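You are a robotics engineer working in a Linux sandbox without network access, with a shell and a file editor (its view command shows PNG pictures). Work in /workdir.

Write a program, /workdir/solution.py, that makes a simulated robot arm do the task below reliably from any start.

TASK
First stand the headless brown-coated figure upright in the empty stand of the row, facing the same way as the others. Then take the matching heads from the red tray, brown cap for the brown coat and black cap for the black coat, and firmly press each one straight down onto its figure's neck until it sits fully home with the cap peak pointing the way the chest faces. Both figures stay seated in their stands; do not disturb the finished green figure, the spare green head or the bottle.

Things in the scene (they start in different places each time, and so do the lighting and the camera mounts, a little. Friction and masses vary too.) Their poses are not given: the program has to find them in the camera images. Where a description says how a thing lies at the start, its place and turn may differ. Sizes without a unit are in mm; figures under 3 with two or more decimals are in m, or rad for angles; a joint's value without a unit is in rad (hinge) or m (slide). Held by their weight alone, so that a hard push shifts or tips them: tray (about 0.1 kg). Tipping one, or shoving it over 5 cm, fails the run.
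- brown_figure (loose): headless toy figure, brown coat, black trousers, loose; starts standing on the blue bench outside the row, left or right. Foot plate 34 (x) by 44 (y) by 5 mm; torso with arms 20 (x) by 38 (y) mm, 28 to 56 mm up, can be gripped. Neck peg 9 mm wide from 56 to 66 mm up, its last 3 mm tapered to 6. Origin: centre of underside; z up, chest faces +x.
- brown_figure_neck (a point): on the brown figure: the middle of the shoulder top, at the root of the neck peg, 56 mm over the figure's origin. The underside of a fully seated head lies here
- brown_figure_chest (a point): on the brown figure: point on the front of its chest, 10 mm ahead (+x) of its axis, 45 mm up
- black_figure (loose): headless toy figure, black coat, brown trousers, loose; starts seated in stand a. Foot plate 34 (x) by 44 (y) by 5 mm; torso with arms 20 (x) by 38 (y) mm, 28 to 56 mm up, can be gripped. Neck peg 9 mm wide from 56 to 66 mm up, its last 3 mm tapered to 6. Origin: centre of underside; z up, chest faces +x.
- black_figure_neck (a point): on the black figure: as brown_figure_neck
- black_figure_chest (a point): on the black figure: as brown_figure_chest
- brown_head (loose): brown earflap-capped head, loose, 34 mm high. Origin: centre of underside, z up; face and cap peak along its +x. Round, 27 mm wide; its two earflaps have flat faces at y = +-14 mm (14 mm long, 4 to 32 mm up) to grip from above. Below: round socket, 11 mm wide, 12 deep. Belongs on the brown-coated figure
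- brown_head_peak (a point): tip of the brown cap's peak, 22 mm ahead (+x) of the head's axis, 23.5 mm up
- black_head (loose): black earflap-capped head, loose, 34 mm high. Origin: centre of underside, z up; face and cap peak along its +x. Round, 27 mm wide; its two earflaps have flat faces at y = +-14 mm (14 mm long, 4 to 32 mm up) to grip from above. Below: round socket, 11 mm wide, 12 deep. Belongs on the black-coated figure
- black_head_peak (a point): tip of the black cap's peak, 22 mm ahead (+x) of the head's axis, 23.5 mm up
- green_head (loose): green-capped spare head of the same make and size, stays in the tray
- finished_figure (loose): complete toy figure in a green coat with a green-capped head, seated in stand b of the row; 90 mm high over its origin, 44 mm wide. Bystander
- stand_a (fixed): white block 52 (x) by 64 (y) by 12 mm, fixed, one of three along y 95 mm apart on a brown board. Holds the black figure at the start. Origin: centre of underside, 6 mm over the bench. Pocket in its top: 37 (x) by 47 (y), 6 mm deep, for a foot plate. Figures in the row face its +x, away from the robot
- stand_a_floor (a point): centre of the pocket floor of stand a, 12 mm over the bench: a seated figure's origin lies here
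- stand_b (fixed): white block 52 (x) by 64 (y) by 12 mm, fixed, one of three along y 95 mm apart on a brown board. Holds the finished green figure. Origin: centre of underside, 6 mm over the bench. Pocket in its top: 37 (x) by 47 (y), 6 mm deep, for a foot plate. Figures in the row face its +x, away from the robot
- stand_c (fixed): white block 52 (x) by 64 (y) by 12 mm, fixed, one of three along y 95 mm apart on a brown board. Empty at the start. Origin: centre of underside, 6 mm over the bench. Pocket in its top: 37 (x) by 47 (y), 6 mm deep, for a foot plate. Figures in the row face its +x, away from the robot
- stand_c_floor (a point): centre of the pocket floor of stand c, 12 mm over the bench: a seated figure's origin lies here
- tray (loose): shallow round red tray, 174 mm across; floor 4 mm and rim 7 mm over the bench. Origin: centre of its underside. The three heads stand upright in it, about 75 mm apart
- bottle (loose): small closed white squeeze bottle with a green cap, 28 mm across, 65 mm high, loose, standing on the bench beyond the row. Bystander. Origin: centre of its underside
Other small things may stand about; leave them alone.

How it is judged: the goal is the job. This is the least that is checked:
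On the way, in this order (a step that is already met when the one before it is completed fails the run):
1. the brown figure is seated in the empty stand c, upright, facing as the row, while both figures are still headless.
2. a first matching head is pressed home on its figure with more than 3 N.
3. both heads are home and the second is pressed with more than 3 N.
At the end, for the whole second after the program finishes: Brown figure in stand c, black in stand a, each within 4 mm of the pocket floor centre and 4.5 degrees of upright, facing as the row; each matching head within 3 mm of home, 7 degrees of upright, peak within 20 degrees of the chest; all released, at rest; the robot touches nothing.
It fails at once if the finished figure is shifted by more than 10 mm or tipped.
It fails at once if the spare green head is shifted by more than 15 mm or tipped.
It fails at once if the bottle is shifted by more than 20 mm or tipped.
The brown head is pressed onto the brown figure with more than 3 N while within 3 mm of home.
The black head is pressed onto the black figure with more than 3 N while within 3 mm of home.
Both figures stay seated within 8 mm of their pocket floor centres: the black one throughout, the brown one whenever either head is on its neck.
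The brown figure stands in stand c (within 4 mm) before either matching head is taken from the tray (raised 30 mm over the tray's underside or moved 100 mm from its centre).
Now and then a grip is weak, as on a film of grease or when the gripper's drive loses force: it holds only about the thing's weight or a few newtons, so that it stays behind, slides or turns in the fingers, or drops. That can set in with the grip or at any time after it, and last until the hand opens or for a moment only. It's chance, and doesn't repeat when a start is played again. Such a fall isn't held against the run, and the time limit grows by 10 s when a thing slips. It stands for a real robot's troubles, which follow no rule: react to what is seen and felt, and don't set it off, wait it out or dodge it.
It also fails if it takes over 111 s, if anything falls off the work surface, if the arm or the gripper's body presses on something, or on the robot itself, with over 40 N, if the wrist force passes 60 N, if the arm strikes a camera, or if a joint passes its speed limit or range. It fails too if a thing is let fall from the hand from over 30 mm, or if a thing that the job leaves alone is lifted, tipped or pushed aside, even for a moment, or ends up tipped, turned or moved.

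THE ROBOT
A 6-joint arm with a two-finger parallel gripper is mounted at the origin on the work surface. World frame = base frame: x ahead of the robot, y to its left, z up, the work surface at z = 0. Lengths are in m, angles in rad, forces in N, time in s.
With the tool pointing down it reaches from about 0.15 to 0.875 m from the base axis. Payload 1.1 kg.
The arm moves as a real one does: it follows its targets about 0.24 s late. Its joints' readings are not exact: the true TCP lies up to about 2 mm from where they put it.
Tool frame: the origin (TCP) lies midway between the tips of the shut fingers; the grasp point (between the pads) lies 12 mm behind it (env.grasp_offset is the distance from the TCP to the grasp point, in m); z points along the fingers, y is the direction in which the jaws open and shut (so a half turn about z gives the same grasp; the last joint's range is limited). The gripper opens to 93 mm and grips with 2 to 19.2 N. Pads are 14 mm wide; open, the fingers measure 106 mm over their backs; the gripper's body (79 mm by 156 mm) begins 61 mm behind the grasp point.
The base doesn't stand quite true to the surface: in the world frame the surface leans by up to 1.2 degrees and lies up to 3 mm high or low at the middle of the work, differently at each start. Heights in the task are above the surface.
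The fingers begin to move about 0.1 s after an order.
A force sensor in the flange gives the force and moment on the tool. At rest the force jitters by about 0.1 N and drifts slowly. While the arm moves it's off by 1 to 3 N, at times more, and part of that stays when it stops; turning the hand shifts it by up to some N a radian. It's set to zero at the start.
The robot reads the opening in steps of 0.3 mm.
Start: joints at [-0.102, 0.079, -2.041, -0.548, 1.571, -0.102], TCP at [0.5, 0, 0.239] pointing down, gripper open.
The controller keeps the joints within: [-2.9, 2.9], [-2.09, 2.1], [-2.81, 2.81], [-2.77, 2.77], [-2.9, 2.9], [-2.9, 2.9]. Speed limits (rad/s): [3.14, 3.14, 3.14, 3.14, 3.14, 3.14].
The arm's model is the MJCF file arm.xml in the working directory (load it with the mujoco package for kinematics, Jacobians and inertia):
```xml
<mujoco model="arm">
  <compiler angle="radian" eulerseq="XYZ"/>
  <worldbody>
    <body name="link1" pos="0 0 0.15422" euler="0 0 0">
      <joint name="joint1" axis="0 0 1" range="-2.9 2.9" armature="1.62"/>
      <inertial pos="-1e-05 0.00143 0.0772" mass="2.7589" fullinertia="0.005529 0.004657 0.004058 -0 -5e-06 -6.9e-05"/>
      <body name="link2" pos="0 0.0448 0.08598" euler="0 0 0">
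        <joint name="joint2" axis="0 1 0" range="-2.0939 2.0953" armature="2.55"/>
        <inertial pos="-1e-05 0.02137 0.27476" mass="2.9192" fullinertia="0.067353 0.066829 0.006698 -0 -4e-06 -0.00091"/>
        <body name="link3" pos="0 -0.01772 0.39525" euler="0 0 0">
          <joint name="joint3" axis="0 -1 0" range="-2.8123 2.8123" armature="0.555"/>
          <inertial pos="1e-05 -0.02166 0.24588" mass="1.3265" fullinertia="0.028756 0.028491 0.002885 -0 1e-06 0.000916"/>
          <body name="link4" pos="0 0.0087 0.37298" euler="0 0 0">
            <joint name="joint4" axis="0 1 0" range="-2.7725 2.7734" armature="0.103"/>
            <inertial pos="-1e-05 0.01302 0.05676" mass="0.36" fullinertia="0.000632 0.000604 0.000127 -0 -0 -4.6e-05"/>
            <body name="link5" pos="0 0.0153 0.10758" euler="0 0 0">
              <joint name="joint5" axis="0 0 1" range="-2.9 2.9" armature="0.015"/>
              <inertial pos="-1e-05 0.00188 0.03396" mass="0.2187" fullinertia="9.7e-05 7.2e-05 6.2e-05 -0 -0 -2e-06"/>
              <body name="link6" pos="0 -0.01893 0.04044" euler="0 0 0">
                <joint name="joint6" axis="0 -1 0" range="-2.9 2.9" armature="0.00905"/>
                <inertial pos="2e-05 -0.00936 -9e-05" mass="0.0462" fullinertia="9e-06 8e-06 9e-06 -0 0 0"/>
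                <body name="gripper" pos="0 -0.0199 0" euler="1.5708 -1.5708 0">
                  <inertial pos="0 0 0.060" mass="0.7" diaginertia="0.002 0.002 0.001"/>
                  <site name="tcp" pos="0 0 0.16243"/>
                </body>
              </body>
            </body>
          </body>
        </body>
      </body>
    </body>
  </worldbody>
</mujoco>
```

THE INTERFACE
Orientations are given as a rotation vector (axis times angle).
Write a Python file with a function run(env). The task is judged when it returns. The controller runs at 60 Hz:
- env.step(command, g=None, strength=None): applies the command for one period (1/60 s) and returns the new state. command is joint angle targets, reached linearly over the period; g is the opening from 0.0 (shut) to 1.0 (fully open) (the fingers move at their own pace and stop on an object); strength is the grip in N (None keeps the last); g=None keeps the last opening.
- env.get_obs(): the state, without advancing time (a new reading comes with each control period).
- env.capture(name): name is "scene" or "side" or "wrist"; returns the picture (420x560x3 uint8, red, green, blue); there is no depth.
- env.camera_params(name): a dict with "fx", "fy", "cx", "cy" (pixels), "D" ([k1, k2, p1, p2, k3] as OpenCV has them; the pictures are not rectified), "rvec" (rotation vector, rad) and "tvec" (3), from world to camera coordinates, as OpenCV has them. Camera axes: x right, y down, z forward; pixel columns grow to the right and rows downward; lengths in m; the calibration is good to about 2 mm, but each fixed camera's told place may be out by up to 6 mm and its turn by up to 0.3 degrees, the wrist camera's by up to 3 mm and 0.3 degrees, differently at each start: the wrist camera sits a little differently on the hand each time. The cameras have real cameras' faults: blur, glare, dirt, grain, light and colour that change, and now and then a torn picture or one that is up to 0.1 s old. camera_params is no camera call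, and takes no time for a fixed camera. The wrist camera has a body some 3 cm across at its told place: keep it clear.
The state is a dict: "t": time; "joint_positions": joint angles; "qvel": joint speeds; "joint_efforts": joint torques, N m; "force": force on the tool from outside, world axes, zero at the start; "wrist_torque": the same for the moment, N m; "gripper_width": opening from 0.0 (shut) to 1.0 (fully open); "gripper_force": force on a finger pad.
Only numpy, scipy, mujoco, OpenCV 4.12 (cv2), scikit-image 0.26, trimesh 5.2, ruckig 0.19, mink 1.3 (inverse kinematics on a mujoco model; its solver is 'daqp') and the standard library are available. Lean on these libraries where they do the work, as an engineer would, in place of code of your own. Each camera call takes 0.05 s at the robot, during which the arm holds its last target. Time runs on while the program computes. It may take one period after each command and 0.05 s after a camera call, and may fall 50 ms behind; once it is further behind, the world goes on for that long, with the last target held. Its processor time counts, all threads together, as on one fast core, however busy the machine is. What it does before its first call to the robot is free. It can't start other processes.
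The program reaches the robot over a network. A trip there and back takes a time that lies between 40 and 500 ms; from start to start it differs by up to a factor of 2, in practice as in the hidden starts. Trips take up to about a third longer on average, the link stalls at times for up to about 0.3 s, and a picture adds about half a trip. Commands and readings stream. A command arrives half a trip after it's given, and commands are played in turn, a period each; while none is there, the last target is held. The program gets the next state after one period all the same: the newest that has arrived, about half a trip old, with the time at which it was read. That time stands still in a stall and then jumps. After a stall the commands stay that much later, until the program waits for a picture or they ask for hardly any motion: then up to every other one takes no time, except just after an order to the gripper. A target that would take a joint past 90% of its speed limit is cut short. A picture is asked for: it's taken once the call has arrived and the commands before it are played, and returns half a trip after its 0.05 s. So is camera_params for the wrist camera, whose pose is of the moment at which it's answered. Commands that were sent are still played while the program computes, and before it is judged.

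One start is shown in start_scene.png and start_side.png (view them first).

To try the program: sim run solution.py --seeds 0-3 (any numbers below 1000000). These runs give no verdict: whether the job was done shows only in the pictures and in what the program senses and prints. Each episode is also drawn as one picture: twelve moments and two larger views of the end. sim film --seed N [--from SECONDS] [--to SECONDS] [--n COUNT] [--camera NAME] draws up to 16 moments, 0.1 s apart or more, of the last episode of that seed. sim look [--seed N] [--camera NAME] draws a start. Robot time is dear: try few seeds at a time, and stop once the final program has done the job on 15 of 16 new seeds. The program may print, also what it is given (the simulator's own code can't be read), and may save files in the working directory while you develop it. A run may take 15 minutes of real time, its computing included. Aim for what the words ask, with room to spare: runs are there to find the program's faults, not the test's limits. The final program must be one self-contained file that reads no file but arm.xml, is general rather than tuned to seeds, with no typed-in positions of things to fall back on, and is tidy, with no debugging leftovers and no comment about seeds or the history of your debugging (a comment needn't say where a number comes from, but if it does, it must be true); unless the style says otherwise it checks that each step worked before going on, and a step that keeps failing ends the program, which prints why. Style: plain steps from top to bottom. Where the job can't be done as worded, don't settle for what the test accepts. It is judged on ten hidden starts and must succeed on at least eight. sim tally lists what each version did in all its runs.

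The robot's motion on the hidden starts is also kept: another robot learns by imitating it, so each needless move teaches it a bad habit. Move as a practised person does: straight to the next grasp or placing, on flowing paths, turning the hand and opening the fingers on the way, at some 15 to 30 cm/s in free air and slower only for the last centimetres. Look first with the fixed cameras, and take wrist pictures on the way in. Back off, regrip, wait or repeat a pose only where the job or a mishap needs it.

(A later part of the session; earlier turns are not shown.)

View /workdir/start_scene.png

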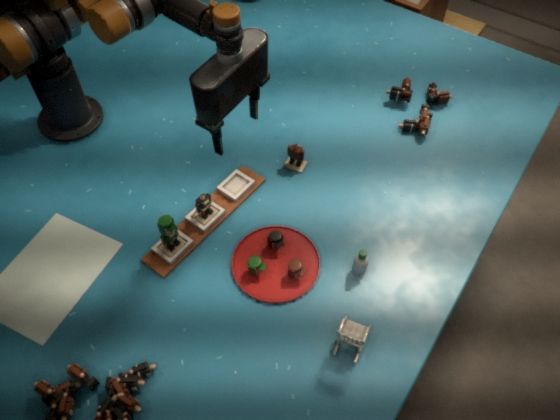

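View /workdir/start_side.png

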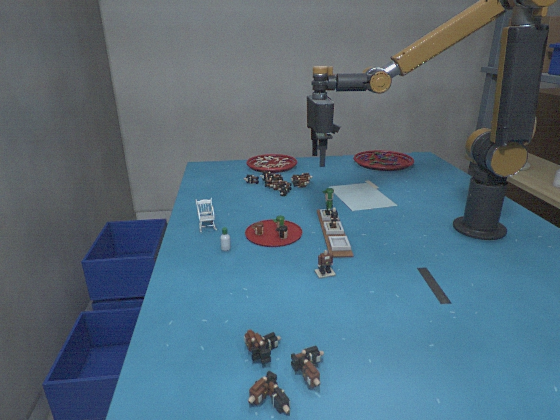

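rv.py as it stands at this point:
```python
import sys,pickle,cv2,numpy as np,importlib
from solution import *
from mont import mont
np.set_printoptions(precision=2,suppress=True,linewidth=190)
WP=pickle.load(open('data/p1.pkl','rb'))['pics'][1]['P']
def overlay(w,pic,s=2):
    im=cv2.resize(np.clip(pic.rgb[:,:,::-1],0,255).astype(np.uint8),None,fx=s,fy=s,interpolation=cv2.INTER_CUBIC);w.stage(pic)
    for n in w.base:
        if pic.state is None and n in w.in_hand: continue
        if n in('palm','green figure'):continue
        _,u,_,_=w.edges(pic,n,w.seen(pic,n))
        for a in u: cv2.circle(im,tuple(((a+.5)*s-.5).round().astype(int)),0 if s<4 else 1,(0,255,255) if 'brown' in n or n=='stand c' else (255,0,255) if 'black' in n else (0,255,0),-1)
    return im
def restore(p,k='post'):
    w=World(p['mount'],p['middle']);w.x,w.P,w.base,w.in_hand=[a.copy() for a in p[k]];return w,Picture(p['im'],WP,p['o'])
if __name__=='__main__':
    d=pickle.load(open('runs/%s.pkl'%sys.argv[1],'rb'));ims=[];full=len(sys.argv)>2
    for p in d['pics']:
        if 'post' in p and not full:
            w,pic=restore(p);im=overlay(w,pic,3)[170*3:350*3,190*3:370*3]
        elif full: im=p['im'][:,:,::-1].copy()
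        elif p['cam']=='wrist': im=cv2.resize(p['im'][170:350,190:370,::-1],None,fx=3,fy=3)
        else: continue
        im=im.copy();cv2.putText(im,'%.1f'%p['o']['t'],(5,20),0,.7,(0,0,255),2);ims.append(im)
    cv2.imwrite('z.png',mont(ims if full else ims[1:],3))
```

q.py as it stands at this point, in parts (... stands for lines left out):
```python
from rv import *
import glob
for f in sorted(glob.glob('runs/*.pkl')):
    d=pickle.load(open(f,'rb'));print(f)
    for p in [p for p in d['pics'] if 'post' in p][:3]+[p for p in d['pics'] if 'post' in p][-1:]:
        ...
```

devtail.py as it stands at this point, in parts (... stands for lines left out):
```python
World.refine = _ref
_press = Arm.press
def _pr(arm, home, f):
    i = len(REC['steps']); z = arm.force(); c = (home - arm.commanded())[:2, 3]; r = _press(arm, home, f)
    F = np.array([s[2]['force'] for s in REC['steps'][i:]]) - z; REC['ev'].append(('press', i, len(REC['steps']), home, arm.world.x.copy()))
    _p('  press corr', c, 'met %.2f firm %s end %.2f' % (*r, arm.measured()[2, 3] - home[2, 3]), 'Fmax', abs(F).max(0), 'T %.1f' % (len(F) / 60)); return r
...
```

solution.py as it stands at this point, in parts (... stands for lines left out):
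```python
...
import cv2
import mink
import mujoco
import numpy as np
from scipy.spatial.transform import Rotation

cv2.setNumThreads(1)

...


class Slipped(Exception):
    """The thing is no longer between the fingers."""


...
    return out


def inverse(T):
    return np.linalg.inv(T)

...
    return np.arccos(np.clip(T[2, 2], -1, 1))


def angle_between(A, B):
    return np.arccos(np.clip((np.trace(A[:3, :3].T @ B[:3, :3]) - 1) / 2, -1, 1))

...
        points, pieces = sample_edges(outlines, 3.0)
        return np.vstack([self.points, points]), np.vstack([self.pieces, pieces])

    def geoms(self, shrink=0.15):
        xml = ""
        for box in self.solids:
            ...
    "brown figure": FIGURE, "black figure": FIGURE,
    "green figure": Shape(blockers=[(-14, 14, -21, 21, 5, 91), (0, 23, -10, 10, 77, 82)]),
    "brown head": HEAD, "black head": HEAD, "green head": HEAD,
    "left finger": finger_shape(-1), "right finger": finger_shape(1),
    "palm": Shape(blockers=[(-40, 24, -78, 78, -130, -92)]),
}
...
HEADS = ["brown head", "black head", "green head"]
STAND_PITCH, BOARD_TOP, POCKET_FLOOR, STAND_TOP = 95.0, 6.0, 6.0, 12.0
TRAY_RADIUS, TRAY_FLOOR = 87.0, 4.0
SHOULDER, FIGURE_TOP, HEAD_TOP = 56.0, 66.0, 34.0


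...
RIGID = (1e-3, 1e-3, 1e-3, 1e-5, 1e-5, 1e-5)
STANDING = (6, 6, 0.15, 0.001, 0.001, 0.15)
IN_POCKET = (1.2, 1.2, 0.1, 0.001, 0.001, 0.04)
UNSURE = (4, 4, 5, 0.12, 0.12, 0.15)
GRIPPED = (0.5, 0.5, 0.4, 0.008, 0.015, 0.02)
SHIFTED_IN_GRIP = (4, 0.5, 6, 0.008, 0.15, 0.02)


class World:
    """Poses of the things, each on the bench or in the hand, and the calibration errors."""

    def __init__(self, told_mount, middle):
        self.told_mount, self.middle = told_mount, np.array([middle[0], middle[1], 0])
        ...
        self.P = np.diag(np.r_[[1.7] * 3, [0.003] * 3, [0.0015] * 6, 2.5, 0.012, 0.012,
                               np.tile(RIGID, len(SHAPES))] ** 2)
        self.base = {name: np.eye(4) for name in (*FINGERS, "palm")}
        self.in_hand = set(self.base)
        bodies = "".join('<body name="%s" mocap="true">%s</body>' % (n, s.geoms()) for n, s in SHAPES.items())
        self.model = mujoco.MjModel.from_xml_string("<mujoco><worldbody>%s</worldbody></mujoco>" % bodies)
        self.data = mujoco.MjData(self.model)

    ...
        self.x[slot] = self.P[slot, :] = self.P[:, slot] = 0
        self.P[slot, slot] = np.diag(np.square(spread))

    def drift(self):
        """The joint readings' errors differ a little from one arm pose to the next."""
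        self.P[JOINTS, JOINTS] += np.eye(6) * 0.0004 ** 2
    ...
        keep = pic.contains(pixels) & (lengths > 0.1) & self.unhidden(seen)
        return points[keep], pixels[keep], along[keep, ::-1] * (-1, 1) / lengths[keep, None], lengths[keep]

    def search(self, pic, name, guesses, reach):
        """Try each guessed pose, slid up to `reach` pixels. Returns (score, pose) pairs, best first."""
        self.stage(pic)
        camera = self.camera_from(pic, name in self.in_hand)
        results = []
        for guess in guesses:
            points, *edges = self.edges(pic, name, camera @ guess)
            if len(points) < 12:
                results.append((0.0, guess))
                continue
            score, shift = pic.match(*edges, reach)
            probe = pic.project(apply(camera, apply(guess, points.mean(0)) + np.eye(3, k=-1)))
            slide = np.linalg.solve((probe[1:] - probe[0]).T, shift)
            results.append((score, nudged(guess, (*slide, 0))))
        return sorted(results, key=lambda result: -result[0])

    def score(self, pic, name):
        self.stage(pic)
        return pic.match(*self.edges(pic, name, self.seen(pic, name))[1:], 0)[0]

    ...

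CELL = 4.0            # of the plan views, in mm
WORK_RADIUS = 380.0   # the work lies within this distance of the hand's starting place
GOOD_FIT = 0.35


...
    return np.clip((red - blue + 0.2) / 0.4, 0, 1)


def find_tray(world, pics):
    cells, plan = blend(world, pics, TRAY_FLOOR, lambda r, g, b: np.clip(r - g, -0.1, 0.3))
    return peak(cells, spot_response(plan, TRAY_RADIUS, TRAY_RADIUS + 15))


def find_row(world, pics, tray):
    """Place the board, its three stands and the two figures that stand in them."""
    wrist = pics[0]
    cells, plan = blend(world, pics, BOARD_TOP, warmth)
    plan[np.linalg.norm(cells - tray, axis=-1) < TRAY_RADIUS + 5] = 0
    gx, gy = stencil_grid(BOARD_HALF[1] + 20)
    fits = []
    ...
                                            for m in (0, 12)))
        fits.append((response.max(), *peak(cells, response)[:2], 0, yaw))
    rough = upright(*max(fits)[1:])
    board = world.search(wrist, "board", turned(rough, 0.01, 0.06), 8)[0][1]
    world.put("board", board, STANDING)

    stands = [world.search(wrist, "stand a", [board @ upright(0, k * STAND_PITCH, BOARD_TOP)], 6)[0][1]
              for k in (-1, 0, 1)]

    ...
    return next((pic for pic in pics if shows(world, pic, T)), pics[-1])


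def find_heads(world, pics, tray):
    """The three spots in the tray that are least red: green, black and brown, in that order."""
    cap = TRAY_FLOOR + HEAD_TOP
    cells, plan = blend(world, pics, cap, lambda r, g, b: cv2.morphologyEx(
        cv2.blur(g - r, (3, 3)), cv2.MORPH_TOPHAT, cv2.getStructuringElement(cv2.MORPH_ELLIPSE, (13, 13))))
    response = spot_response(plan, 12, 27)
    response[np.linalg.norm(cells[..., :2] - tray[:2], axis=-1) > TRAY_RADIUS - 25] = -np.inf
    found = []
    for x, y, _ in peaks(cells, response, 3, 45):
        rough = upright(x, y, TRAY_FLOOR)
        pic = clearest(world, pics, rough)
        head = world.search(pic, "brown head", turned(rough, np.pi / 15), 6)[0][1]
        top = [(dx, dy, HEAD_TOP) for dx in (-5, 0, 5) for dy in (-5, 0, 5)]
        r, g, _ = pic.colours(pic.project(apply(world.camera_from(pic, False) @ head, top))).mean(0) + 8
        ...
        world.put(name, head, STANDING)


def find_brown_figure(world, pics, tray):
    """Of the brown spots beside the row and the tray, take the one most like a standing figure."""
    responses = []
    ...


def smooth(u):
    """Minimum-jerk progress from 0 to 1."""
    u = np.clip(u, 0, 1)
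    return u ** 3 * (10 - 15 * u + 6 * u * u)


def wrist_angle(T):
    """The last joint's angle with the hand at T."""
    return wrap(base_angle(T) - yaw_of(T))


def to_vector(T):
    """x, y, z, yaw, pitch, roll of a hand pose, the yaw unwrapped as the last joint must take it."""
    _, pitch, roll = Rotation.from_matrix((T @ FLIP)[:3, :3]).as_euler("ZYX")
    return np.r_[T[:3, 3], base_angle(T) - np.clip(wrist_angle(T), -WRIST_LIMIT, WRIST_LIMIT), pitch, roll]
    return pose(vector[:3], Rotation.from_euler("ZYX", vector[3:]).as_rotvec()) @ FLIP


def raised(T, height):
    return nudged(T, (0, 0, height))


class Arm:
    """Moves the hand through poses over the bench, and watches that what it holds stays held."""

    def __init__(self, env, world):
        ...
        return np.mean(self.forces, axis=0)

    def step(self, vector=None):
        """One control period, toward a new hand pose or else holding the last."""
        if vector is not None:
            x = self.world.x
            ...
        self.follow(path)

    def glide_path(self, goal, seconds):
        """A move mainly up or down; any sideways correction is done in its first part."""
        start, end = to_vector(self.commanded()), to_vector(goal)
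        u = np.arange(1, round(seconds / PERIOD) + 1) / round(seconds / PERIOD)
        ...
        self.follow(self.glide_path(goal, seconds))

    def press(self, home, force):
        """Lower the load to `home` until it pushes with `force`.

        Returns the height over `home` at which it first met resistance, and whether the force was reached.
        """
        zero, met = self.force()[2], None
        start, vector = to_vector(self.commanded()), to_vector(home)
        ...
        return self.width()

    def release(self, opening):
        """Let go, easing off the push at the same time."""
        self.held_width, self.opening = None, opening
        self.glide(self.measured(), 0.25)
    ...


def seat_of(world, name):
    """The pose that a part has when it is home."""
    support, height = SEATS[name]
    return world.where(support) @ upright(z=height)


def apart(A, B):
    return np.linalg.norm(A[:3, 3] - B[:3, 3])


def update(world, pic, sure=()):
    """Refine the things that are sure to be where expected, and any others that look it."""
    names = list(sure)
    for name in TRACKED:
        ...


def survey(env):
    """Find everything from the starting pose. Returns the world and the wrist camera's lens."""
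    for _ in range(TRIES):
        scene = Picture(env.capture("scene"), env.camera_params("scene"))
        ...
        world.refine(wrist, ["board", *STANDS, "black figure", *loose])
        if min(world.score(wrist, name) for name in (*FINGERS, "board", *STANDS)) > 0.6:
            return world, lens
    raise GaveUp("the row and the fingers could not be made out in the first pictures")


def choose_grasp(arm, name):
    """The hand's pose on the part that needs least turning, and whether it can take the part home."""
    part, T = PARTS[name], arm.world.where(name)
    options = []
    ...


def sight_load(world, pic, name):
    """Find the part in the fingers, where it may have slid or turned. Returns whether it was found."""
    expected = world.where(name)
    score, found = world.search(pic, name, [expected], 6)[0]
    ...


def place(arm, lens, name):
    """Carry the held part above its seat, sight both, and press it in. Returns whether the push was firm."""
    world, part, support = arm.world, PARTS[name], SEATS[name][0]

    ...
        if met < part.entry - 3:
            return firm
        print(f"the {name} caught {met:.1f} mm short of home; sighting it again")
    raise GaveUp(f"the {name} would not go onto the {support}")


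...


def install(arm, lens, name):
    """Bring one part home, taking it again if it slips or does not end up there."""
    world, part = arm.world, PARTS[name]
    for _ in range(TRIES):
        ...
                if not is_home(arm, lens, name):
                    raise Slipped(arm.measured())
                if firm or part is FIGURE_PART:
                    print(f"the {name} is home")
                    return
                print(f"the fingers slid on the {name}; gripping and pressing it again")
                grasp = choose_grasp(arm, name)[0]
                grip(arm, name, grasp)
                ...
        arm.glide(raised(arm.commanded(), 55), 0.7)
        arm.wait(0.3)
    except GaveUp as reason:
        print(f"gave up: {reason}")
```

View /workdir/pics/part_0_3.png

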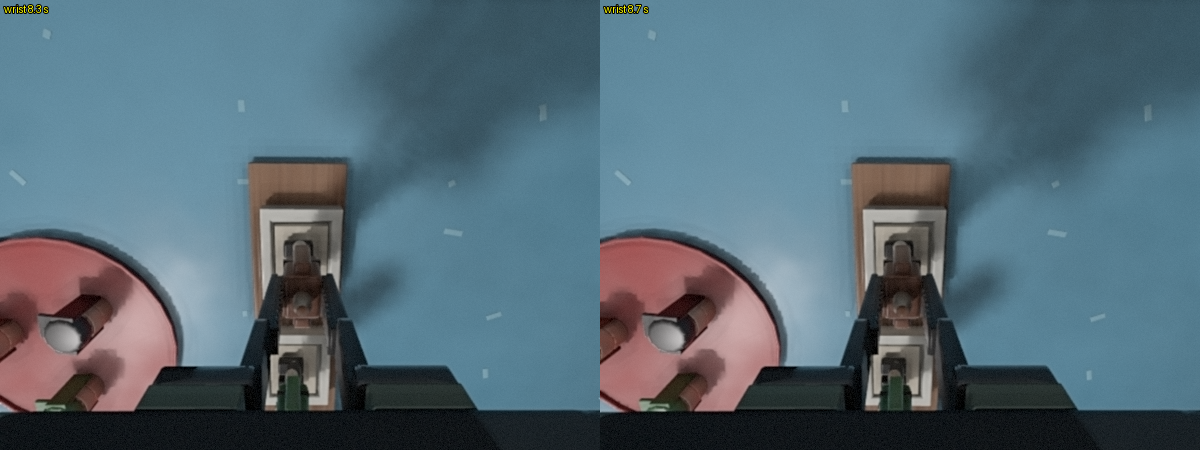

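```bash
cd /workdir; python - <<'E'
s=open('part1.py').read()
def rep(a,b):
    global s
    assert a in s,a
    s=s.replace(a,b)
rep("import numpy as np\n","import numpy as np\nimport trimesh\n")
rep('''    """The thing is no longer between the fingers."""''','''    """The part is not between the fingers."""''')
rep('''    "left finger": finger''','''    "bottle": Shape(blockers=[(-15, 15, -15, 15, 0, 65)]),
    "left finger": finger''')
rep('''SHOULDER, FIGURE_TOP, HEAD_TOP = 56.0, 66.0, 34.0''','''SHOULDER, FIGURE_TOP, HEAD_TOP, BOTTLE_TOP = 56.0, 66.0, 34.0, 65.0''')
rep('''    def geoms(self''','''    def resting_poses(self, centre_height):
        """The distinct ways in which the shape can lie on a level surface, upright first."""
        poses = [np.eye(4)]
        hull = trimesh.convex.convex_hull(self.points)
        for T in trimesh.poses.compute_stable_poses(hull, center_mass=np.array([0, 0, centre_height]))[0]:
            if all(T[2, :3] @ other[2, :3] < np.cos(0.3) for other in poses):
                poses.append(nudged(T, np.append(-apply(T, (0, 0, centre_height))[:2], 0)))
        return poses

    def geoms(self''')
rep("GRIPPED = (0.5, 0.5, 0.4, 0.008, 0.015, 0.02)\nSHIFTED_IN_GRIP = (4, 0.5, 6, 0.008, 0.15, 0.02)","GRIPPED = (0.4, 0.5, 0.7, 0.008, 0.012, 0.02)\nSLID_IN_GRIP = (0.8, 0.5, 3, 0.008, 0.04, 0.02)")
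rep("UNSURE = (4, 4, 5, 0.12, 0.12, 0.15)","FALLEN = (4, 4, 1, 0.08, 0.08, 0.15)")
rep('''    def drift(self)''','''    def forget(self, name):
        self.base.pop(name, None)
        self.in_hand = self.in_hand - {name}

    def drift(self)''')
a=s.index("    def search(");b=s.index("    def score(")
s=s[:a]+'''    def search(self, pic, name, guesses, reach):
        """Try each guessed pose, slid by up to `reach` pixels, and return the Fit with most evidence."""
        self.stage(pic)
        camera = self.camera_from(pic, name in self.in_hand)
        best = Fit(-np.inf, 0.0, guesses[0])
        for guess in guesses:
            points, pixels, normals, lengths = self.edges(pic, name, camera @ guess)
            if len(points) < 12:
                continue
            score, shift = pic.match(pixels, normals, lengths, reach)
            evidence = score * np.sqrt(lengths.sum())
            if evidence > best.evidence:
                probe = pic.project(apply(camera, apply(guess, points.mean(0)) + np.eye(3, k=-1)))
                slide = np.linalg.solve((probe[1:] - probe[0]).T, shift)
                best = Fit(evidence, score, nudged(guess, (*slide, 0)))
        return best

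'''+s[b:]
rep("\n\nclass World:","\nFit = collections.namedtuple(\"Fit\", \"evidence score pose\")\n\n\nclass World:")
rep("0.06), 8)[0][1]","0.06), 8).pose");rep("BOARD_TOP)], 6)[0][1]","BOARD_TOP)], 6).pose");rep("np.pi / 15), 6)[0][1]","np.pi / 15), 6).pose")
rep("GOOD_FIT = 0.35","FAIR_FIT, GOOD_FIT = 0.25, 0.38")
s=s[:s.index("def find_brown_figure")]+'''def spots_on_bench(world, pics, height, radius, feature):
    """A plan of how much every picture shows a spot of feature(red, green, blue), beside the row and the tray."""
    responses = []
    for pic in pics:
        cells, colours, covered = plan_view(world, pic, height)
        spots = spot_response(feature(*np.moveaxis(colours, -1, 0)), radius, 3 * radius)
        responses.append(np.where(covered, np.clip(spots, 1e-3, 0.8), 0.08))
    response = cv2.blur(np.prod(responses, axis=0), (3, 3))
    response[on_board(world, cells, 12) | on_tray(world, cells, 12)] = -np.inf
    response[np.linalg.norm(cells - world.middle, axis=-1) > WORK_RADIUS] = -np.inf
    return cells, response


def find_bottle(world, pics):
    cells, response = spots_on_bench(world, pics, BOTTLE_TOP - 5, 10, lambda r, g, b: g - np.maximum(r, b))
    world.put("bottle", upright(*peak(cells, response)[:2]), RIGID)


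def find_brown_figure(world, pics):
    """Of the dark brown spots on the bench, take the one most like a standing figure."""
    cells, response = spots_on_bench(world, pics, 40, 15, lambda r, g, b: np.clip(r - b, -0.4, 0.3) - 0.5 * b)
    fits = []
    for x, y, _ in peaks(cells, response, 6, 35):
        rough = upright(x, y)
        fits.append(world.search(clearest(world, pics, rough), "brown figure", turned(rough, np.pi / 15), 9))
        if fits[-1].score > GOOD_FIT:
            break
    world.put("brown figure", max(fits, key=lambda fit: fit.score).pose, STANDING)


def strange_spots(world, pic, near, count):
    """Dark spots that no known thing accounts for, the likeliest first for something dropped at `near`."""
    cells, colours, covered = plan_view(world, pic, 14)
    world.stage(pic)
    covered[covered] = world.unhidden(apply(world.camera_from(pic, False), cells[covered]))
    dark = cv2.morphologyEx(colours, cv2.MORPH_BLACKHAT, disc(56)).max(-1) * covered
    response = cv2.blur(cv2.erode(dark, disc(12)), (5, 5))
    response *= np.where(on_board(world, cells, 0), 0.4, 1) / (1 + (np.linalg.norm(cells - near, axis=-1) / 150) ** 2)
    return peaks(cells, response, count, 35)
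'''
rep('''def find_tray(world, pics):''','''def disc(width):
    return cv2.getStructuringElement(cv2.MORPH_ELLIPSE, (int(width / CELL) | 1,) * 2)


def on_board(world, points, margin):
    return (abs(apply(inverse(world.where("board")), points))[..., :2] < np.add(BOARD_HALF, margin)).all(-1)


def on_tray(world, points, margin):
    return np.linalg.norm(points[..., :2] - world.tray, axis=-1) < TRAY_RADIUS + margin


def ground(world, point):
    """The height of the surface under a point: bench, tray, board or stand."""
    for stand in STANDS:
        if (abs(apply(inverse(world.where(stand)), point))[:2] < (26, 32)).all():
            return BOARD_TOP + (POCKET_FLOOR if stand == "stand c" else STAND_TOP)
    return BOARD_TOP * on_board(world, point, 0) + TRAY_FLOOR * on_tray(world, point, 0)


def find_tray(world, pics):''')
rep("    return peak(cells, spot_response(plan, TRAY_RADIUS, TRAY_RADIUS + 15))","    world.tray = peak(cells, spot_response(plan, TRAY_RADIUS, TRAY_RADIUS + 15))[:2]")
rep("def find_row(world, pics, tray)","def find_row(world, pics)");rep("def find_heads(world, pics, tray)","def find_heads(world, pics)")
rep("plan[np.linalg.norm(cells - tray, axis=-1) < TRAY_RADIUS + 5] = 0","plan[on_tray(world, cells, 5)] = 0")
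rep("response[np.linalg.norm(cells[..., :2] - tray[:2], axis=-1) > TRAY_RADIUS - 25] = -np.inf","response[~on_tray(world, cells, -25)] = -np.inf")
rep('''    cap = TRAY_FLOOR + HEAD_TOP
    cells, plan = blend(world, pics, cap, lambda r, g, b: cv2.morphologyEx(
        cv2.blur(g - r, (3, 3)), cv2.MORPH_TOPHAT, cv2.getStructuringElement(cv2.MORPH_ELLIPSE, (13, 13))))''','''    cells, plan = blend(world, pics, TRAY_FLOOR + HEAD_TOP,
                        lambda r, g, b: cv2.morphologyEx(cv2.blur(g - r, (3, 3)), cv2.MORPH_TOPHAT, disc(52)))''')
rep('"""The three spots in the tray that are least red: green, black and brown, in that order."""','"""The heads are the three least red spots in the tray; from brown over black to green, ever less so."""')
rep("        self.in_hand = set(self.base)\n","        self.in_hand = set(self.base)\n        self.tray = None\n")
rep("def angle_between","def apart(A, B):\n    return np.linalg.norm(A[:3, 3] - B[:3, 3])\n\n\ndef angle_between")
rep("def inverse(T)","def raised(T, height):\n    return nudged(T, (0, 0, height))\n\n\ndef inverse(T)")
open('part1.py','w').write(s)
E
cat > part2.py <<'E'


# ------------------------------------------------------------------ moving

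FLIP = pose(turn=(np.pi, 0, 0))   # from an upright pose to a hand that points down
WRIST_LIMIT = 2.87
ARM_SIDE_OFFSET = 51.0            # the hand lies this far beside the arm's vertical plane
SAFE_HEIGHT = 76.0                # clears the bottle and other small things
GRIP_FORCE = 15.0
TOPS = {"brown figure": FIGURE_TOP, "black figure": FIGURE_TOP, "green figure": 91.0, "bottle": BOTTLE_TOP,
        **dict.fromkeys(HEADS, HEAD_TOP)}


def obstacles(world, but=None):
    """Rows of x, y and top height of the things that stand about."""
    return np.array([world.where(name)[:3, 3] + (0, 0, top) for name, top in TOPS.items()
                     if name in world.base and name not in world.in_hand and name != but])


def skyline(columns, points, radius):
    """For each point, the greatest height of the obstacles within `radius` of it."""
    near = np.linalg.norm(points[..., None, :2] - columns[:, :2], axis=-1) < radius
    return (near * columns[:, 2]).max(-1)


def smooth(u):
    """Minimum-jerk progress from 0 to 1."""
    u = np.clip(u, 0, 1)
    return u ** 3 * (10 - 15 * u + 6 * u * u)


def duration(distance, turn=0.0):
    return 0.35 + max(abs(distance) / 230, abs(turn) / 1.4)


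def base_angle(x, y):
    return np.arctan2(y, x) - np.arcsin(ARM_SIDE_OFFSET / np.hypot(x, y))


def wrist_angle(T):
    """The last joint's angle with the hand at T."""
    return wrap(base_angle(*T[:2, 3]) - yaw_of(T))


def to_vector(T):
    """x, y, z, yaw, pitch, roll of a hand pose, the yaw unwrapped as the last joint must take it."""
    _, pitch, roll = Rotation.from_matrix((T @ FLIP)[:3, :3]).as_euler("ZYX")
    yaw = base_angle(*T[:2, 3]) - np.clip(wrist_angle(T), -WRIST_LIMIT, WRIST_LIMIT)
    return np.r_[T[:3, 3], yaw, pitch, roll]


def to_pose(vector):
    return pose(vector[:3], Rotation.from_euler("ZYX", vector[3:]).as_rotvec()) @ FLIP


def arc(start, end, columns, hanging):
    """The quickest flowing path that rises, crosses and sinks with `hanging` below it clear of all obstacles."""
    change = end - start
    wrist_turn = base_angle(*end[:2]) - base_angle(*start[:2]) - change[3]
    cross = duration(np.hypot(*change[:2]), max(abs(wrist_turn), 1.5 * np.abs(change[4:]).max()))
    swept = np.hypot(*change[:2]) + 30 * np.abs(change[3:]).max()
    options = []
    for extra, lead, trail in itertools.product((0, 10, 20, 35, 55, 80), (0, 0.3, 0.5, 0.7, 1), (0, 0.3, 0.6, 1)):
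        top = max(start[2], end[2]) + extra
        rise, sink = (duration(top - z) if top > z else 1e-3 for z in (start[2], end[2]))
        total = max(lead * rise + cross + trail * sink, rise + sink)
        options.append((total + extra / 200, top, rise, sink, lead * rise, total - trail * sink, total))
    for _, top, rise, sink, leave, arrive, total in sorted(options):
        t = np.arange(PERIOD, total + PERIOD, PERIOD)
        progress = smooth((t - leave) / (arrive - leave))
        path = start + np.outer(progress, change)
        path[:, 2] = start[2] + (top - start[2]) * smooth(t / rise) + (end[2] - top) * smooth((t - total) / sink + 1)
        aside = np.minimum(progress, 1 - progress) * swept   # from the vertical through the nearer end
        needed = np.maximum(skyline(columns, path, 58) + 8, SAFE_HEIGHT * (aside > 25))
        if (path[:, 2] - hanging >= needed)[aside > 3].all():
            break
    return path


class Arm:
    """Moves the hand through poses over the bench, and watches that what it holds stays held."""

    def __init__(self, env, world, lens):
        self.env, self.world, self.lens = env, world, lens
        self.state = env.get_obs()
        self.joints = np.array(self.state["joint_positions"])
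        self.opening, self.holding = FULL_OPENING, False
        self.lost_at = None
        self.forces = collections.deque([self.state["force"]], maxlen=6)
        self.configuration = mink.Configuration(ARM)
        self.task = mink.FrameTask("tcp", "site", position_cost=1.0, orientation_cost=0.3)
        self.limits = [mink.ConfigurationLimit(ARM, min_distance_from_limits=0.015)]

    def commanded(self):
        return self.world.hand({"joint_positions": self.joints})

    def measured(self):
        return self.world.hand(self.state)

    def width(self):
        return self.state["gripper_width"] * FULL_OPENING

    def push(self):
        """The upward force on the hand."""
        return np.mean(self.forces, axis=0)[2]

    def solve(self, vector, joints):
        """The joint readings, close to `joints`, that bring the hand to a pose."""
        x = self.world.x
        target = self.world.bench(x) @ to_pose(vector)
        target[:3, 3] /= 1000
        self.task.set_target(mink.SE3.from_matrix(target))
        self.configuration.update(joints + x[JOINTS])
        for _ in range(2):
            change = mink.solve_ik(self.configuration, [self.task], 1.0, "daqp", 1e-9, limits=self.limits)
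            self.configuration.integrate_inplace(change, 1.0)
        return self.configuration.q - x[JOINTS]

    def step(self, vector=None):
        """One control period, toward a new hand pose or else holding the last."""
        if vector is not None:
            self.joints = self.solve(vector, self.joints)
        self.state = self.env.step(self.joints, self.opening / FULL_OPENING, GRIP_FORCE)
        self.forces.append(self.state["force"])
        if self.holding and self.width() < 4:
            self.holding, self.lost_at = False, self.measured()
            raise Slipped

    def wait(self, seconds):
        for _ in range(round(seconds / PERIOD)):
            self.step()

    def follow(self, path):
        """Play a path; if the load is lost on the way, brake along it."""
        for i, vector in enumerate(path):
            try:
                self.step(vector)
            except Slipped:
                for k in i + np.cumsum(np.linspace(1, 0, 18)):
                    self.step([np.interp(k, np.arange(len(path)), column) for column in path.T])
                raise

    def travel(self, goal, hanging=0.0):
        """Go to `goal` over whatever stands between, with a load that reaches `hanging` below the fingertips."""
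        here = self.commanded()
        if apart(goal, here) > 5 or angle_between(goal, here) > 0.1:
            self.follow(arc(to_vector(here), to_vector(goal), obstacles(self.world), hanging))

    def glide(self, goal):
        """A move mainly up or down; any sideways correction is done in its first part."""
        start, end = to_vector(self.commanded()), to_vector(goal)
        seconds = 0.25 + max(np.linalg.norm((end - start)[:3]) / 90, 1.5 * np.abs(end - start)[3:].max())
        u = np.linspace(0, 1, round(seconds / PERIOD) + 1)[1:]
        path = start + np.outer(smooth(u / 0.6), end - start)
        path[:, 2] = start[2] + (end[2] - start[2]) * smooth(u)
        self.follow(path)

    def press(self, home, force):
        """Lower the load to `home` until it pushes with `force`.

        Returns the height over `home` at which it first met resistance, and whether the force was held.
        """
        zero = self.push()
        start, end = to_vector(self.commanded()), to_vector(home)
        drop = start[2] - end[2]
        if drop > 2:
            for u in np.linspace(0, 1, round((0.7 + drop / 55) / PERIOD))[1:]:
                vector = start + (end - start) * smooth(u / 0.4)
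                vector[2] = start[2] - drop * smooth(1 - (1 - u) ** 1.5)   # slow for the last centimetre
                self.step(vector)
                if self.push() - zero > 4:
                    break
        # From here the target leads the hand by little more than gives the force, however late the readings are.
        vector, met, held = to_vector(self.commanded()), None, 0.0
        for t in np.arange(0, 5, PERIOD):
            height, push = self.measured()[2, 3] - end[2], self.push() - zero
            if met is None and push > min(force, 3):
                met = height
            held = held + PERIOD if push > force else 0.0
            if held > 0.15 or height < -5:
                break
            lead = 0.8 + force / 12 + 0.2 * t
            vector[2] -= np.clip(vector[2] - (end[2] + height - lead), 0, 6 * PERIOD)
            self.step(vector)
        return (height if met is None else met), held > 0.15

    def close(self):
        """Close the fingers until they stop; raises Slipped if they meet nothing."""
        before, widths = self.width(), collections.deque(maxlen=5)
        self.opening, self.holding = 0.0, True
        for _ in range(round(2 / PERIOD)):
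            self.step()
            widths.append(self.width())
            if widths[-1] < before - 2 and np.ptp(widths) < 0.4 and self.state["gripper_force"] > 0:
                break

    def release(self, opening):
        """Let go, easing off the push at the same time."""
        self.holding, self.opening = False, opening
        self.glide(self.measured())

    def picture(self, settle=0.45):
        self.wait(settle)
        rgb = self.env.capture("wrist")
        self.state = self.env.get_obs()
        self.world.drift()
        return Picture(rgb, self.lens, self.state)


# ------------------------------------------------------------------ the parts, and seeing them

# grasp_height: of the fingertips on the part; entry: how far short of home it stops if it misses its seat.
Part = collections.namedtuple("Part", "grasp_height grasp_turns width top entry press_force waist rests")
# The figure is gripped by chest and back, a head by its earflaps.
FIGURE_PART = Part(38.0, (np.pi / 2, -np.pi / 2), 20.0, FIGURE_TOP, STAND_TOP - POCKET_FLOOR, 2.0,
                   42.0, FIGURE.resting_poses(28))
HEAD_PART = Part(15.0, (0.0, np.pi), 28.0, HEAD_TOP, FIGURE_TOP - SHOULDER, 7.0, 20.0, HEAD.resting_poses(18))
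PARTS = {"brown figure": FIGURE_PART, "brown head": HEAD_PART, "black head": HEAD_PART}
SEATS = {"brown figure": ("stand c", POCKET_FLOOR), "brown head": ("brown figure", SHOULDER),
         "black head": ("black figure", SHOULDER)}
TRACKED = ["board", *STANDS, "black figure", "brown figure", *HEADS]
JAW_ROOM = 22.0
TRIES = 4


def seat_of(world, name):
    """The pose that a part has when it is home."""
    support, height = SEATS[name]
    return world.where(support) @ upright(z=height)


def on_seat(world, name, T):
    seat = seat_of(world, name)
    return apart(T, seat) < 2.5 and angle_between(T, seat) < 0.2


def locate(world, pic, name):
    """Search for a standing thing, turned any way; start its estimate afresh if that was off."""
    expected = world.where(name)
    fit = world.search(pic, name, turned(expected, np.pi / 15), 15)
    if fit.score > FAIR_FIT and (apart(fit.pose, expected) > 2.5 or angle_between(fit.pose, expected) > 0.15):
        world.put(name, fit.pose, STANDING)
    return fit.score > FAIR_FIT


def update(world, pic, sure):
    """Refine the things that are sure to be where expected, and any others that look it."""
    names = list(sure)
    for name in TRACKED:
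        if name in sure or name in world.in_hand:
            continue
        if name in HEADS and world.P[SLOT[name], SLOT[name]][5, 5] > 0.1 ** 2:   # not yet seen from the wrist
            if not (shows(world, pic, world.where(name)) and locate(world, pic, name)):
                continue
        if world.search(pic, name, [world.where(name)], 2).score > GOOD_FIT:
            names.append(name)
    world.refine(pic, names)


def sight_load(world, pic, name):
    """Find the part in the fingers, where it may have slid or turned. Returns whether it was found."""
    expected = world.where(name)
    fit = world.search(pic, name, [expected], 6)
    if fit.score > FAIR_FIT + 0.05 and apart(fit.pose, expected) < 1:
        return True
    pads, fits = pose((0, 0, -6)), []
    for pitch in (0, -0.12, 0.12, -0.25, 0.25, -0.4, 0.4):
        swing = pads @ pose(turn=(0, pitch, 0)) @ inverse(pads)
        fit = world.search(pic, name, [swing @ raised(expected, slide) for slide in np.arange(-9, 26, 1.5)], 1)
        fits.append(fit._replace(evidence=fit.evidence * (1 - 0.4 * abs(pitch))))
    fit = max(fits, key=lambda fit: fit.evidence)
    if fit.score > FAIR_FIT:
        world.put(name, fit.pose, SLID_IN_GRIP, in_hand=True)
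    return fit.score > FAIR_FIT


def survey(env):
    """Find everything from the starting pose. Returns the world and the wrist camera's lens."""
    for _ in range(TRIES):
        scene = Picture(env.capture("scene"), env.camera_params("scene"))
        rgb, lens = env.capture("wrist"), env.camera_params("wrist")
        wrist = Picture(rgb, lens, env.get_obs())
        hand = tcp_pose(wrist.state["joint_positions"])
        world = World(inverse(wrist.told @ hand), hand[:3, 3])
        world.refine(wrist, FINGERS, (24, 16, 8, 4, 2, 2))   # the fingers show how the camera really sits
        for find in (find_tray, find_row, find_heads, find_bottle, find_brown_figure):
            find(world, [wrist, scene])
        loose = [name for name in ("brown figure", *HEADS) if shows(world, wrist, world.where(name))]
        world.refine(wrist, ["board", *STANDS, "black figure", *loose])
        if min(world.score(wrist, name) for name in (*FINGERS, "board", *STANDS)) > 0.5:
            return world, lens
    raise GaveUp("the row and the fingers could not be made out in the first pictures")


# ------------------------------------------------------------------ picking and placing

def choose_grasp(arm, name):
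    """The hand's pose on the part that needs least turning, and whether it can take the part home."""
    part, T = PARTS[name], arm.world.where(name)
    options = []
    for turn in part.grasp_turns:
        grasp = upright(z=part.grasp_height, yaw=turn) @ FLIP
        now, pick, place = (wrist_angle(p) for p in (arm.commanded(), T @ grasp, seat_of(arm.world, name) @ grasp))
        out_of_range = [abs(angle) > WRIST_LIMIT + 0.03 for angle in (pick, place)]
        options.append((out_of_range, abs(pick - now) + abs(place - pick) + 0.5 * abs(place), grasp))
    out_of_range, _, grasp = min(options, key=lambda option: option[:2])
    return grasp, not any(out_of_range)


def approach(arm, name):
    """Go above a standing part with the fingers open, and find it exactly."""
    world, part = arm.world, PARTS[name]
    arm.opening = part.width + JAW_ROOM
    for _ in range(TRIES):
        hover = world.where(name) @ choose_grasp(arm, name)[0]
        hover[2, 3] = max(SAFE_HEIGHT + 2, world.where(name)[2, 3] + part.top + 20)
        arm.travel(hover)
        pic = arm.picture()
        if locate(world, pic, name):
            update(world, pic, [name])
            goal = world.where(name) @ choose_grasp(arm, name)[0]
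            if np.hypot(*(goal - hover)[:2, 3]) < 15 and angle_between(goal, hover) < 0.5:
                return
    arm.lost_at = arm.measured()
    raise Slipped


def grip(arm, name):
    """Move onto a standing part and close the fingers on it."""
    world, grasp = arm.world, choose_grasp(arm, name)[0]
    arm.glide(world.where(name) @ grasp)
    arm.wait(0.2)
    arm.close()
    if abs(arm.width() - PARTS[name].width) > 4:
        arm.holding, arm.lost_at = False, arm.measured()
        raise Slipped
    # The pads centre the part and square it to the jaws; only its place along them is as it was.
    along, _, depth = (inverse(arm.measured()) @ world.where(name))[:3, 3]
    held = inverse(grasp)
    held[:3, 3] = along, 0, depth
    world.put(name, held, GRIPPED, in_hand=True)


def let_go(arm, name):
    arm.world.put(name, arm.measured() @ arm.world.where(name), STANDING)
    arm.release(min(arm.width() + JAW_ROOM, FULL_OPENING))


def pick(arm, name):
    approach(arm, name)
    if not choose_grasp(arm, name)[1]:
        # No grasp suits both ends within the last joint's range: turn the part where it stands first.
        grip(arm, name)
        start = arm.commanded()
        goal = nudged(start, turn=(0, 0, np.copysign(0.8, yaw_of(start))))
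        arm.glide(raised(start, 4))
        arm.glide(raised(goal, 4))
        arm.press(goal, 2.0)
        let_go(arm, name)
        approach(arm, name)
    grip(arm, name)


def place(arm, name):
    """Carry the held part above its seat, sight both, and press it in. Returns whether the push was firm."""
    world, part, support = arm.world, PARTS[name], SEATS[name][0]

    def home():
        return seat_of(world, name) @ inverse(world.where(name))

    caught = np.inf
    for _ in range(TRIES + 2):
        hover = raised(home(), 50)
        arm.travel(hover, hanging=world.where(name)[2, 3] + 10)   # with room for the part to slide
        pic = arm.picture()
        if not sight_load(world, pic, name) or world.search(pic, support, [world.where(support)], 4).score < FAIR_FIT:
            continue
        update(world, pic, [name, support])
        if angle_between(home(), hover) > 0.2:
            continue
        met, firm = arm.press(home(), part.press_force)
        # Stopping twice at one height, each time freshly sighted, means that it hangs lower than it looks.
        if met < part.entry - 2 or abs(met - caught) < 1:
            return firm
        print(f"the {name} stopped {met:.1f} mm short of home; sighting it again")
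        caught = met
        world.put(name, world.where(name), SLID_IN_GRIP, in_hand=True)
    raise GaveUp(f"the {name} would not go onto the {support}")


def sits_home(arm, name):
    """Check with a picture, the open fingers still around it, that the part sits on its seat."""
    world = arm.world
    for settle in (0.15, 0.0):
        pic = arm.picture(settle)
        fit = world.search(pic, name, turned(seat_of(world, name), 0.15, 0.6), 12)
        if fit.score > FAIR_FIT and on_seat(world, name, fit.pose):
            world.put(name, seat_of(world, name), IN_POCKET)
            update(world, pic, [name])
            return True
    return False


# ------------------------------------------------------------------ after a mishap

CARRY_TILTED = 150.0   # at this height the hand may lean any way


def best_rest(world, pic, name, spots):
    """The best fit of a part, lying any way, at the first of the spots that has a clear one."""
    fits = []
    for spot in spots:
        guesses = [T for rest in PARTS[name].rests
                   for T in turned(upright(*spot[:2], ground(world, spot)), np.pi / 10) for T in [T @ rest]]
        reach = int(14 * pic.focal[0] / apply(world.camera_from(pic, False), spot)[2])
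        rough = world.search(pic, name, guesses, reach).pose
        centre = pose(apply(rough, (0, 0, PARTS[name].top / 2)))
        fits.append(world.search(pic, name, [T @ inverse(centre) @ rough for T in turned(centre, 0.05, 0.2)], 4))
        if fits[-1].score > GOOD_FIT + 0.07:
            break
    return max(fits, key=lambda fit: fit.evidence)


def find_again(arm, name, spot, close):
    """Find a part that is somewhere near `spot`: from high up unless `close`, and last from just above it."""
    world = arm.world
    world.forget(name)
    arm.opening = PARTS[name].width + JAW_ROOM
    for _ in range(TRIES + 2):
        view = upright(*spot[:2], 0, yaw_of(arm.commanded()))
        height = max(SAFE_HEIGHT + 10, skyline(obstacles(world), spot, 58) + 35)
        arm.travel(view @ (upright(z=height) if close else upright(-50, 0, 210)) @ FLIP)
        pic = arm.picture()
        seated = world.search(pic, name, turned(seat_of(world, name), np.pi / 15), 3)
        fit = best_rest(world, pic, name, strange_spots(world, pic, spot, 2 if close else 4))
        if fit.score < GOOD_FIT and not close:
            scene = Picture(arm.env.capture("scene"), arm.env.camera_params("scene"))
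            fit = max(fit, best_rest(world, scene, name, strange_spots(world, scene, spot, 3)), key=lambda f: f.score)
        fit = max(fit, seated, key=lambda f: f.evidence)
        centre = apply(fit.pose, (0, 0, PARTS[name].top / 2))
        if close and fit.score > FAIR_FIT + 0.05 and np.hypot(*(centre - spot)[:2]) < 30:
            world.put(name, fit.pose, STANDING if tilt_of(fit.pose) < 0.1 else FALLEN)
            update(world, pic, [name])
            return
        if fit.score > FAIR_FIT + 0.05:
            spot, close = centre, True
        else:
            close = not close
    raise GaveUp(f"the {name} could not be found again")


def hand_is_clear(world, name, T, opening):
    """Whether fingers, palm and wrist camera keep off the surfaces and off all things but `name`."""
    fingers = itertools.product((-8, 8), (-opening / 2 - 7, opening / 2 + 7), (-2, -20, -45))
    palm = itertools.product((-40, 0, 40), np.linspace(-78, 78, 7), (-73, -105, -140))
    camera = itertools.product((63, 95), (-15, 15), (-127, -157))
    points = apply(T, [*fingers, *palm, *camera])
    floor = np.maximum(skyline(obstacles(world, name), points, 32), [ground(world, point) for point in points])
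    return (points[:, 2] > floor + 1.5).all()


def arm_can_reach(arm, poses):
    """Whether the joints can take the hand through the poses, the wrist staying off all things at each."""
    joints, start = arm.joints, to_vector(arm.commanded())
    for T in poses:
        for vector in np.linspace(start, to_vector(T), 12)[1:]:
            joints = arm.solve(vector, joints)
        reached, start = arm.world.hand({"joint_positions": joints}), vector
        wrist = np.array([ARM_DATA.body(link).xpos * 1000 for link in ("link4", "link5", "link6")])
        if apart(reached, T) > 1 or angle_between(reached, T) > 0.02:
            return False
        if (wrist[:, 2] < skyline(obstacles(arm.world), wrist, 80) + 55).any():
            return False
    return True


def free_spots(world, name, count):
    """Places on the bare bench, near the part and well away from everything else."""
    steps = np.arange(-220, 221, 20)
    cells = np.stack(np.meshgrid(steps, steps, [0]), -1)[:, :, 0] + world.middle
    room = np.linalg.norm(cells[..., None, :2] - obstacles(world, name)[:, :2], axis=-1).min(-1)
    merit = np.minimum(room, 150) - 0.2 * np.linalg.norm(cells - world.where(name)[:3, 3], axis=-1)
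    merit[on_board(world, cells, 50) | on_tray(world, cells, 45)] = -np.inf
    merit[np.linalg.norm(cells - world.middle, axis=-1) > 220] = -np.inf
    return peaks(cells, merit, count, 70)


def plan_righting(arm, name):
    """Where to grip a toppled part and where to set it down: the two hand poses and the jaw opening.

    The hand leans one way to grip and the other way to set down. A part that is upside down is first
    laid on its back; one that lies where the hand has no room to lean is first moved into the open.
    """
    world, part, T = arm.world, PARTS[name], arm.world.where(name)
    upside_down = tilt_of(T) > 2.4
    jaw = np.cross(T[:3, 0 if upside_down else 2], (0, 0, 1))
    jaw /= np.linalg.norm(jaw)
    angle = np.pi / 2 if upside_down else tilt_of(T)
    points = SHAPES[name].points
    waist = apply(T, (0, 0, part.waist))
    across = (apply(T, points[abs(points[:, 2] - part.waist) < 12]) - waist) @ jaw
    waist += jaw * (across.max() + across.min()) / 2
    opening = np.ptp(across) + 16
    spots = free_spots(world, name, 3)
    for lean, turn in [(share * angle, angle) for share in (0.5, 0.4, 0.6, 0.33)] + [(0, 0)]:
        grips = [nudged(upright(*waist, np.arctan2(jaw[1], jaw[0]) + side) @ FLIP, turn=-lean * jaw) @ pose((0, 0, 6))
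                 for side in (np.pi / 2, -np.pi / 2)]
        for take in sorted(grips, key=lambda grip: abs(wrist_angle(grip))):
            if not (hand_is_clear(world, name, take, opening) and arm_can_reach(arm, [take])):
                continue
            for spin, spot in itertools.product(sorted(np.arange(-5, 7) * np.pi / 6, key=abs), spots):
                rest = nudged(nudged(T, turn=turn * jaw), turn=(0, 0, spin))
                rest = nudged(rest, spot - (*apply(rest, (0, 0, part.waist))[:2], apply(rest, points)[:, 2].min()))
                leave = rest @ inverse(T) @ take
                if hand_is_clear(world, name, leave, opening) and arm_can_reach(arm, [take, leave]):
                    return take, leave, opening
    raise GaveUp(f"the {name} lies where the hand cannot get at it")


def right(arm, name):
    """Turn a toppled part toward upright, and look how it stands."""
    def above(T):
        return raised(T, CARRY_TILTED - T[2, 3])

    world = arm.world
    take, leave, arm.opening = plan_righting(arm, name)
    arm.travel(above(take))
    arm.glide(take)
    arm.wait(0.3)
    arm.close()
    world.put(name, inverse(take) @ world.where(name), SLID_IN_GRIP, in_hand=True)
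    arm.travel(above(leave), hanging=CARRY_TILTED - 50)
    arm.press(leave, 2.0)
    let_go(arm, name)
    arm.wait(0.2)
    arm.glide(raised(leave, PARTS[name].top + 15))
    find_again(arm, name, apply(world.where(name), (0, 0, PARTS[name].top / 2)), close=True)


# ------------------------------------------------------------------ the job

def install(arm, name):
    """Bring one part home, taking it again if it slips or does not end up there."""
    world, part = arm.world, PARTS[name]
    for _ in range(2 * TRIES):
        last_stood = world.where(name)
        try:
            if tilt_of(last_stood) > 0.4:
                print(f"the {name} has toppled; righting it")
                right(arm, name)
                continue
            if on_seat(world, name, last_stood):   # there, but not yet pressed firmly
                if arm.measured()[2, 3] > last_stood[2, 3] + part.top:
                    approach(arm, name)
                grip(arm, name)
                firm = arm.press(arm.commanded(), part.press_force)[1]
            else:
                pick(arm, name)
                firm = place(arm, name)
            let_go(arm, name)
            if not sits_home(arm, name):
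                print(f"the {name} does not sit home; looking for it")
                find_again(arm, name, seat_of(world, name)[:3, 3], close=True)
            elif firm or part is FIGURE_PART:
                print(f"the {name} is home")
                return
            else:
                print(f"the fingers slid on the {name}; gripping and pressing it again")
        except Slipped:
            print(f"the {name} is not in the fingers; looking for it")
            stayed_behind = np.hypot(*(arm.lost_at - last_stood)[:2, 3]) < 30
            find_again(arm, name, (last_stood if stayed_behind else arm.lost_at)[:3, 3], close=stayed_behind)
    raise GaveUp(f"the {name} kept failing to reach its place")


def run(env):
    try:
        arm = Arm(env, *survey(env))
        install(arm, "brown figure")
        install(arm, "brown head")
        install(arm, "black head")
        arm.glide(raised(arm.commanded(), 50))
        arm.wait(0.3)
    except GaveUp as reason:
        print(f"gave up: {reason}")
E
cat part1.py part2.py > solution.py
sed -i 's/z = arm.force();/z = np.mean(arm.forces, 0);/' devtail.py
cat > q.py <<'E'
from rv import *
import glob,time
for P in (FIGURE_PART,HEAD_PART):
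    print(len(P.rests));print(np.array([r[2] for r in P.rests]))
for f in sorted(glob.glob('runs/*.pkl')):
    d=pickle.load(open(f,'rb'));ps=[p for p in d['pics'] if 'post' in p];s=f[5:14]
    for p,k in ((ps[0],'post'),(ps[1],'post')):
        w,pic=restore(p,k);T=w.where('brown figure');a,b=[w.search(pic,'brown figure',turned(T@upright(yaw=y),.1,.15),5) for y in(0,np.pi)];s+=' chest %.2f/%.2f'%(a.evidence/b.evidence,a.score/b.score)
    for i,p in enumerate(ps):
        held=[n for n in p['pre'][3] if n in PARTS]
        if held and (i<3 or held[0] not in ps[i-1]['pre'][3]):
            n=held[0];w,pic=restore(p,'pre');e=w.where(n);e[:3,:3]=inverse(upright(yaw=min(PARTS[n].grasp_turns,key=lambda t:angle_between(inverse(upright(yaw=t)@FLIP),e)))@FLIP)[:3,:3]
            if abs(e[2,3]-PARTS[n].grasp_height)>1 or abs(e[0,3])>1: e[:3,3]=0,0,PARTS[n].grasp_height
            w.put(n,e,GRIPPED,True);t=time.process_time();ok=sight_load(w,pic,n);t=time.process_time()-t;w.refine(pic,[n]);s+=' | %s %s %.1f %.2f t%.1f'%(ok,(w.where(n)-e)[:3,3],np.degrees(angle_between(e,w.where(n))),w.score(pic,n),t)
    print(s)
E
OMP_NUM_THREADS=1 python q.py
```

```text
6
[[ 0.    0.    1.    0.  ]
 [-0.99  0.   -0.11 17.46]
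 [ 0.99  0.   -0.16 17.57]
 [ 0.    1.   -0.08 22.32]
 [ 0.   -1.   -0.08 22.32]
 [ 0.    0.   -1.   66.  ]]
13
[[ 0.    0.    1.    0.  ]
 [ 0.    1.    0.   13.9 ]
 [ 0.   -1.    0.   13.9 ]
 [ 0.    0.   -1.   33.3 ]
 [ 0.92  0.38  0.   12.19]
 [ 0.92 -0.38  0.   12.19]
 [-0.9   0.    0.43 10.17]
 [-0.73 -0.52  0.45 10.05]
 [-0.73  0.52  0.45 10.05]
 [-0.65  0.   -0.76 33.23]
 [ 1.    0.    0.   12.2 ]
 [-0.5  -0.43 -0.75 33.1 ]
 [-0.5   0.43 -0.75 33.1 ]]
Traceback (most recent call last):
  File "/workdir/q.py", line 8, in <module>
    w,pic=restore(p,k);T=w.where('brown figure');a,b=[w.search(pic,'brown figure',turned(T@upright(yaw=y),.1,.15),5) for y in(0,np.pi)];s+=' chest %.2f/%.2f'%(a.evidence/b.evidence,a.score/b.score)
                                                      ~~~~~~~~^^^^^^^^^^^^^^^^^^^^^^^^^^^^^^^^^^^^^^^^^^^^^^^^^^^^^^
  File "/workdir/solution.py", line 379, in search
    self.stage(pic)
    ~~~~~~~~~~^^^^^
  File "/workdir/solution.py", line 354, in stage
    self._show(name, self.seen(pic, name) if shown else pose((0, 0, -1e4)))
                     ~~~~~~~~~^^^^^^^^^^^
  File "/workdir/solution.py", line 343, in seen
    return self.camera_from(pic, name in self.in_hand) @ self.placed(pic, name)
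                                                         ~~~~~~~~~~~^^^^^^^^^^^
  File "/workdir/solution.py", line 339, in placed
    return self.where(name, x)
           ~~~~~~~~~~^^^^^^^^^
  File "/workdir/solution.py", line 316, in where
    return nudged(self.base[name], change[:3], change[3:])
  File "/workdir/solution.py", line 48, in nudged
    out = pose(T[:3, 3] + xyz, turn)
               ~~~~~~~~~^~~~~
ValueError: operands could not be broadcast together with shapes (3,) (0,)
```

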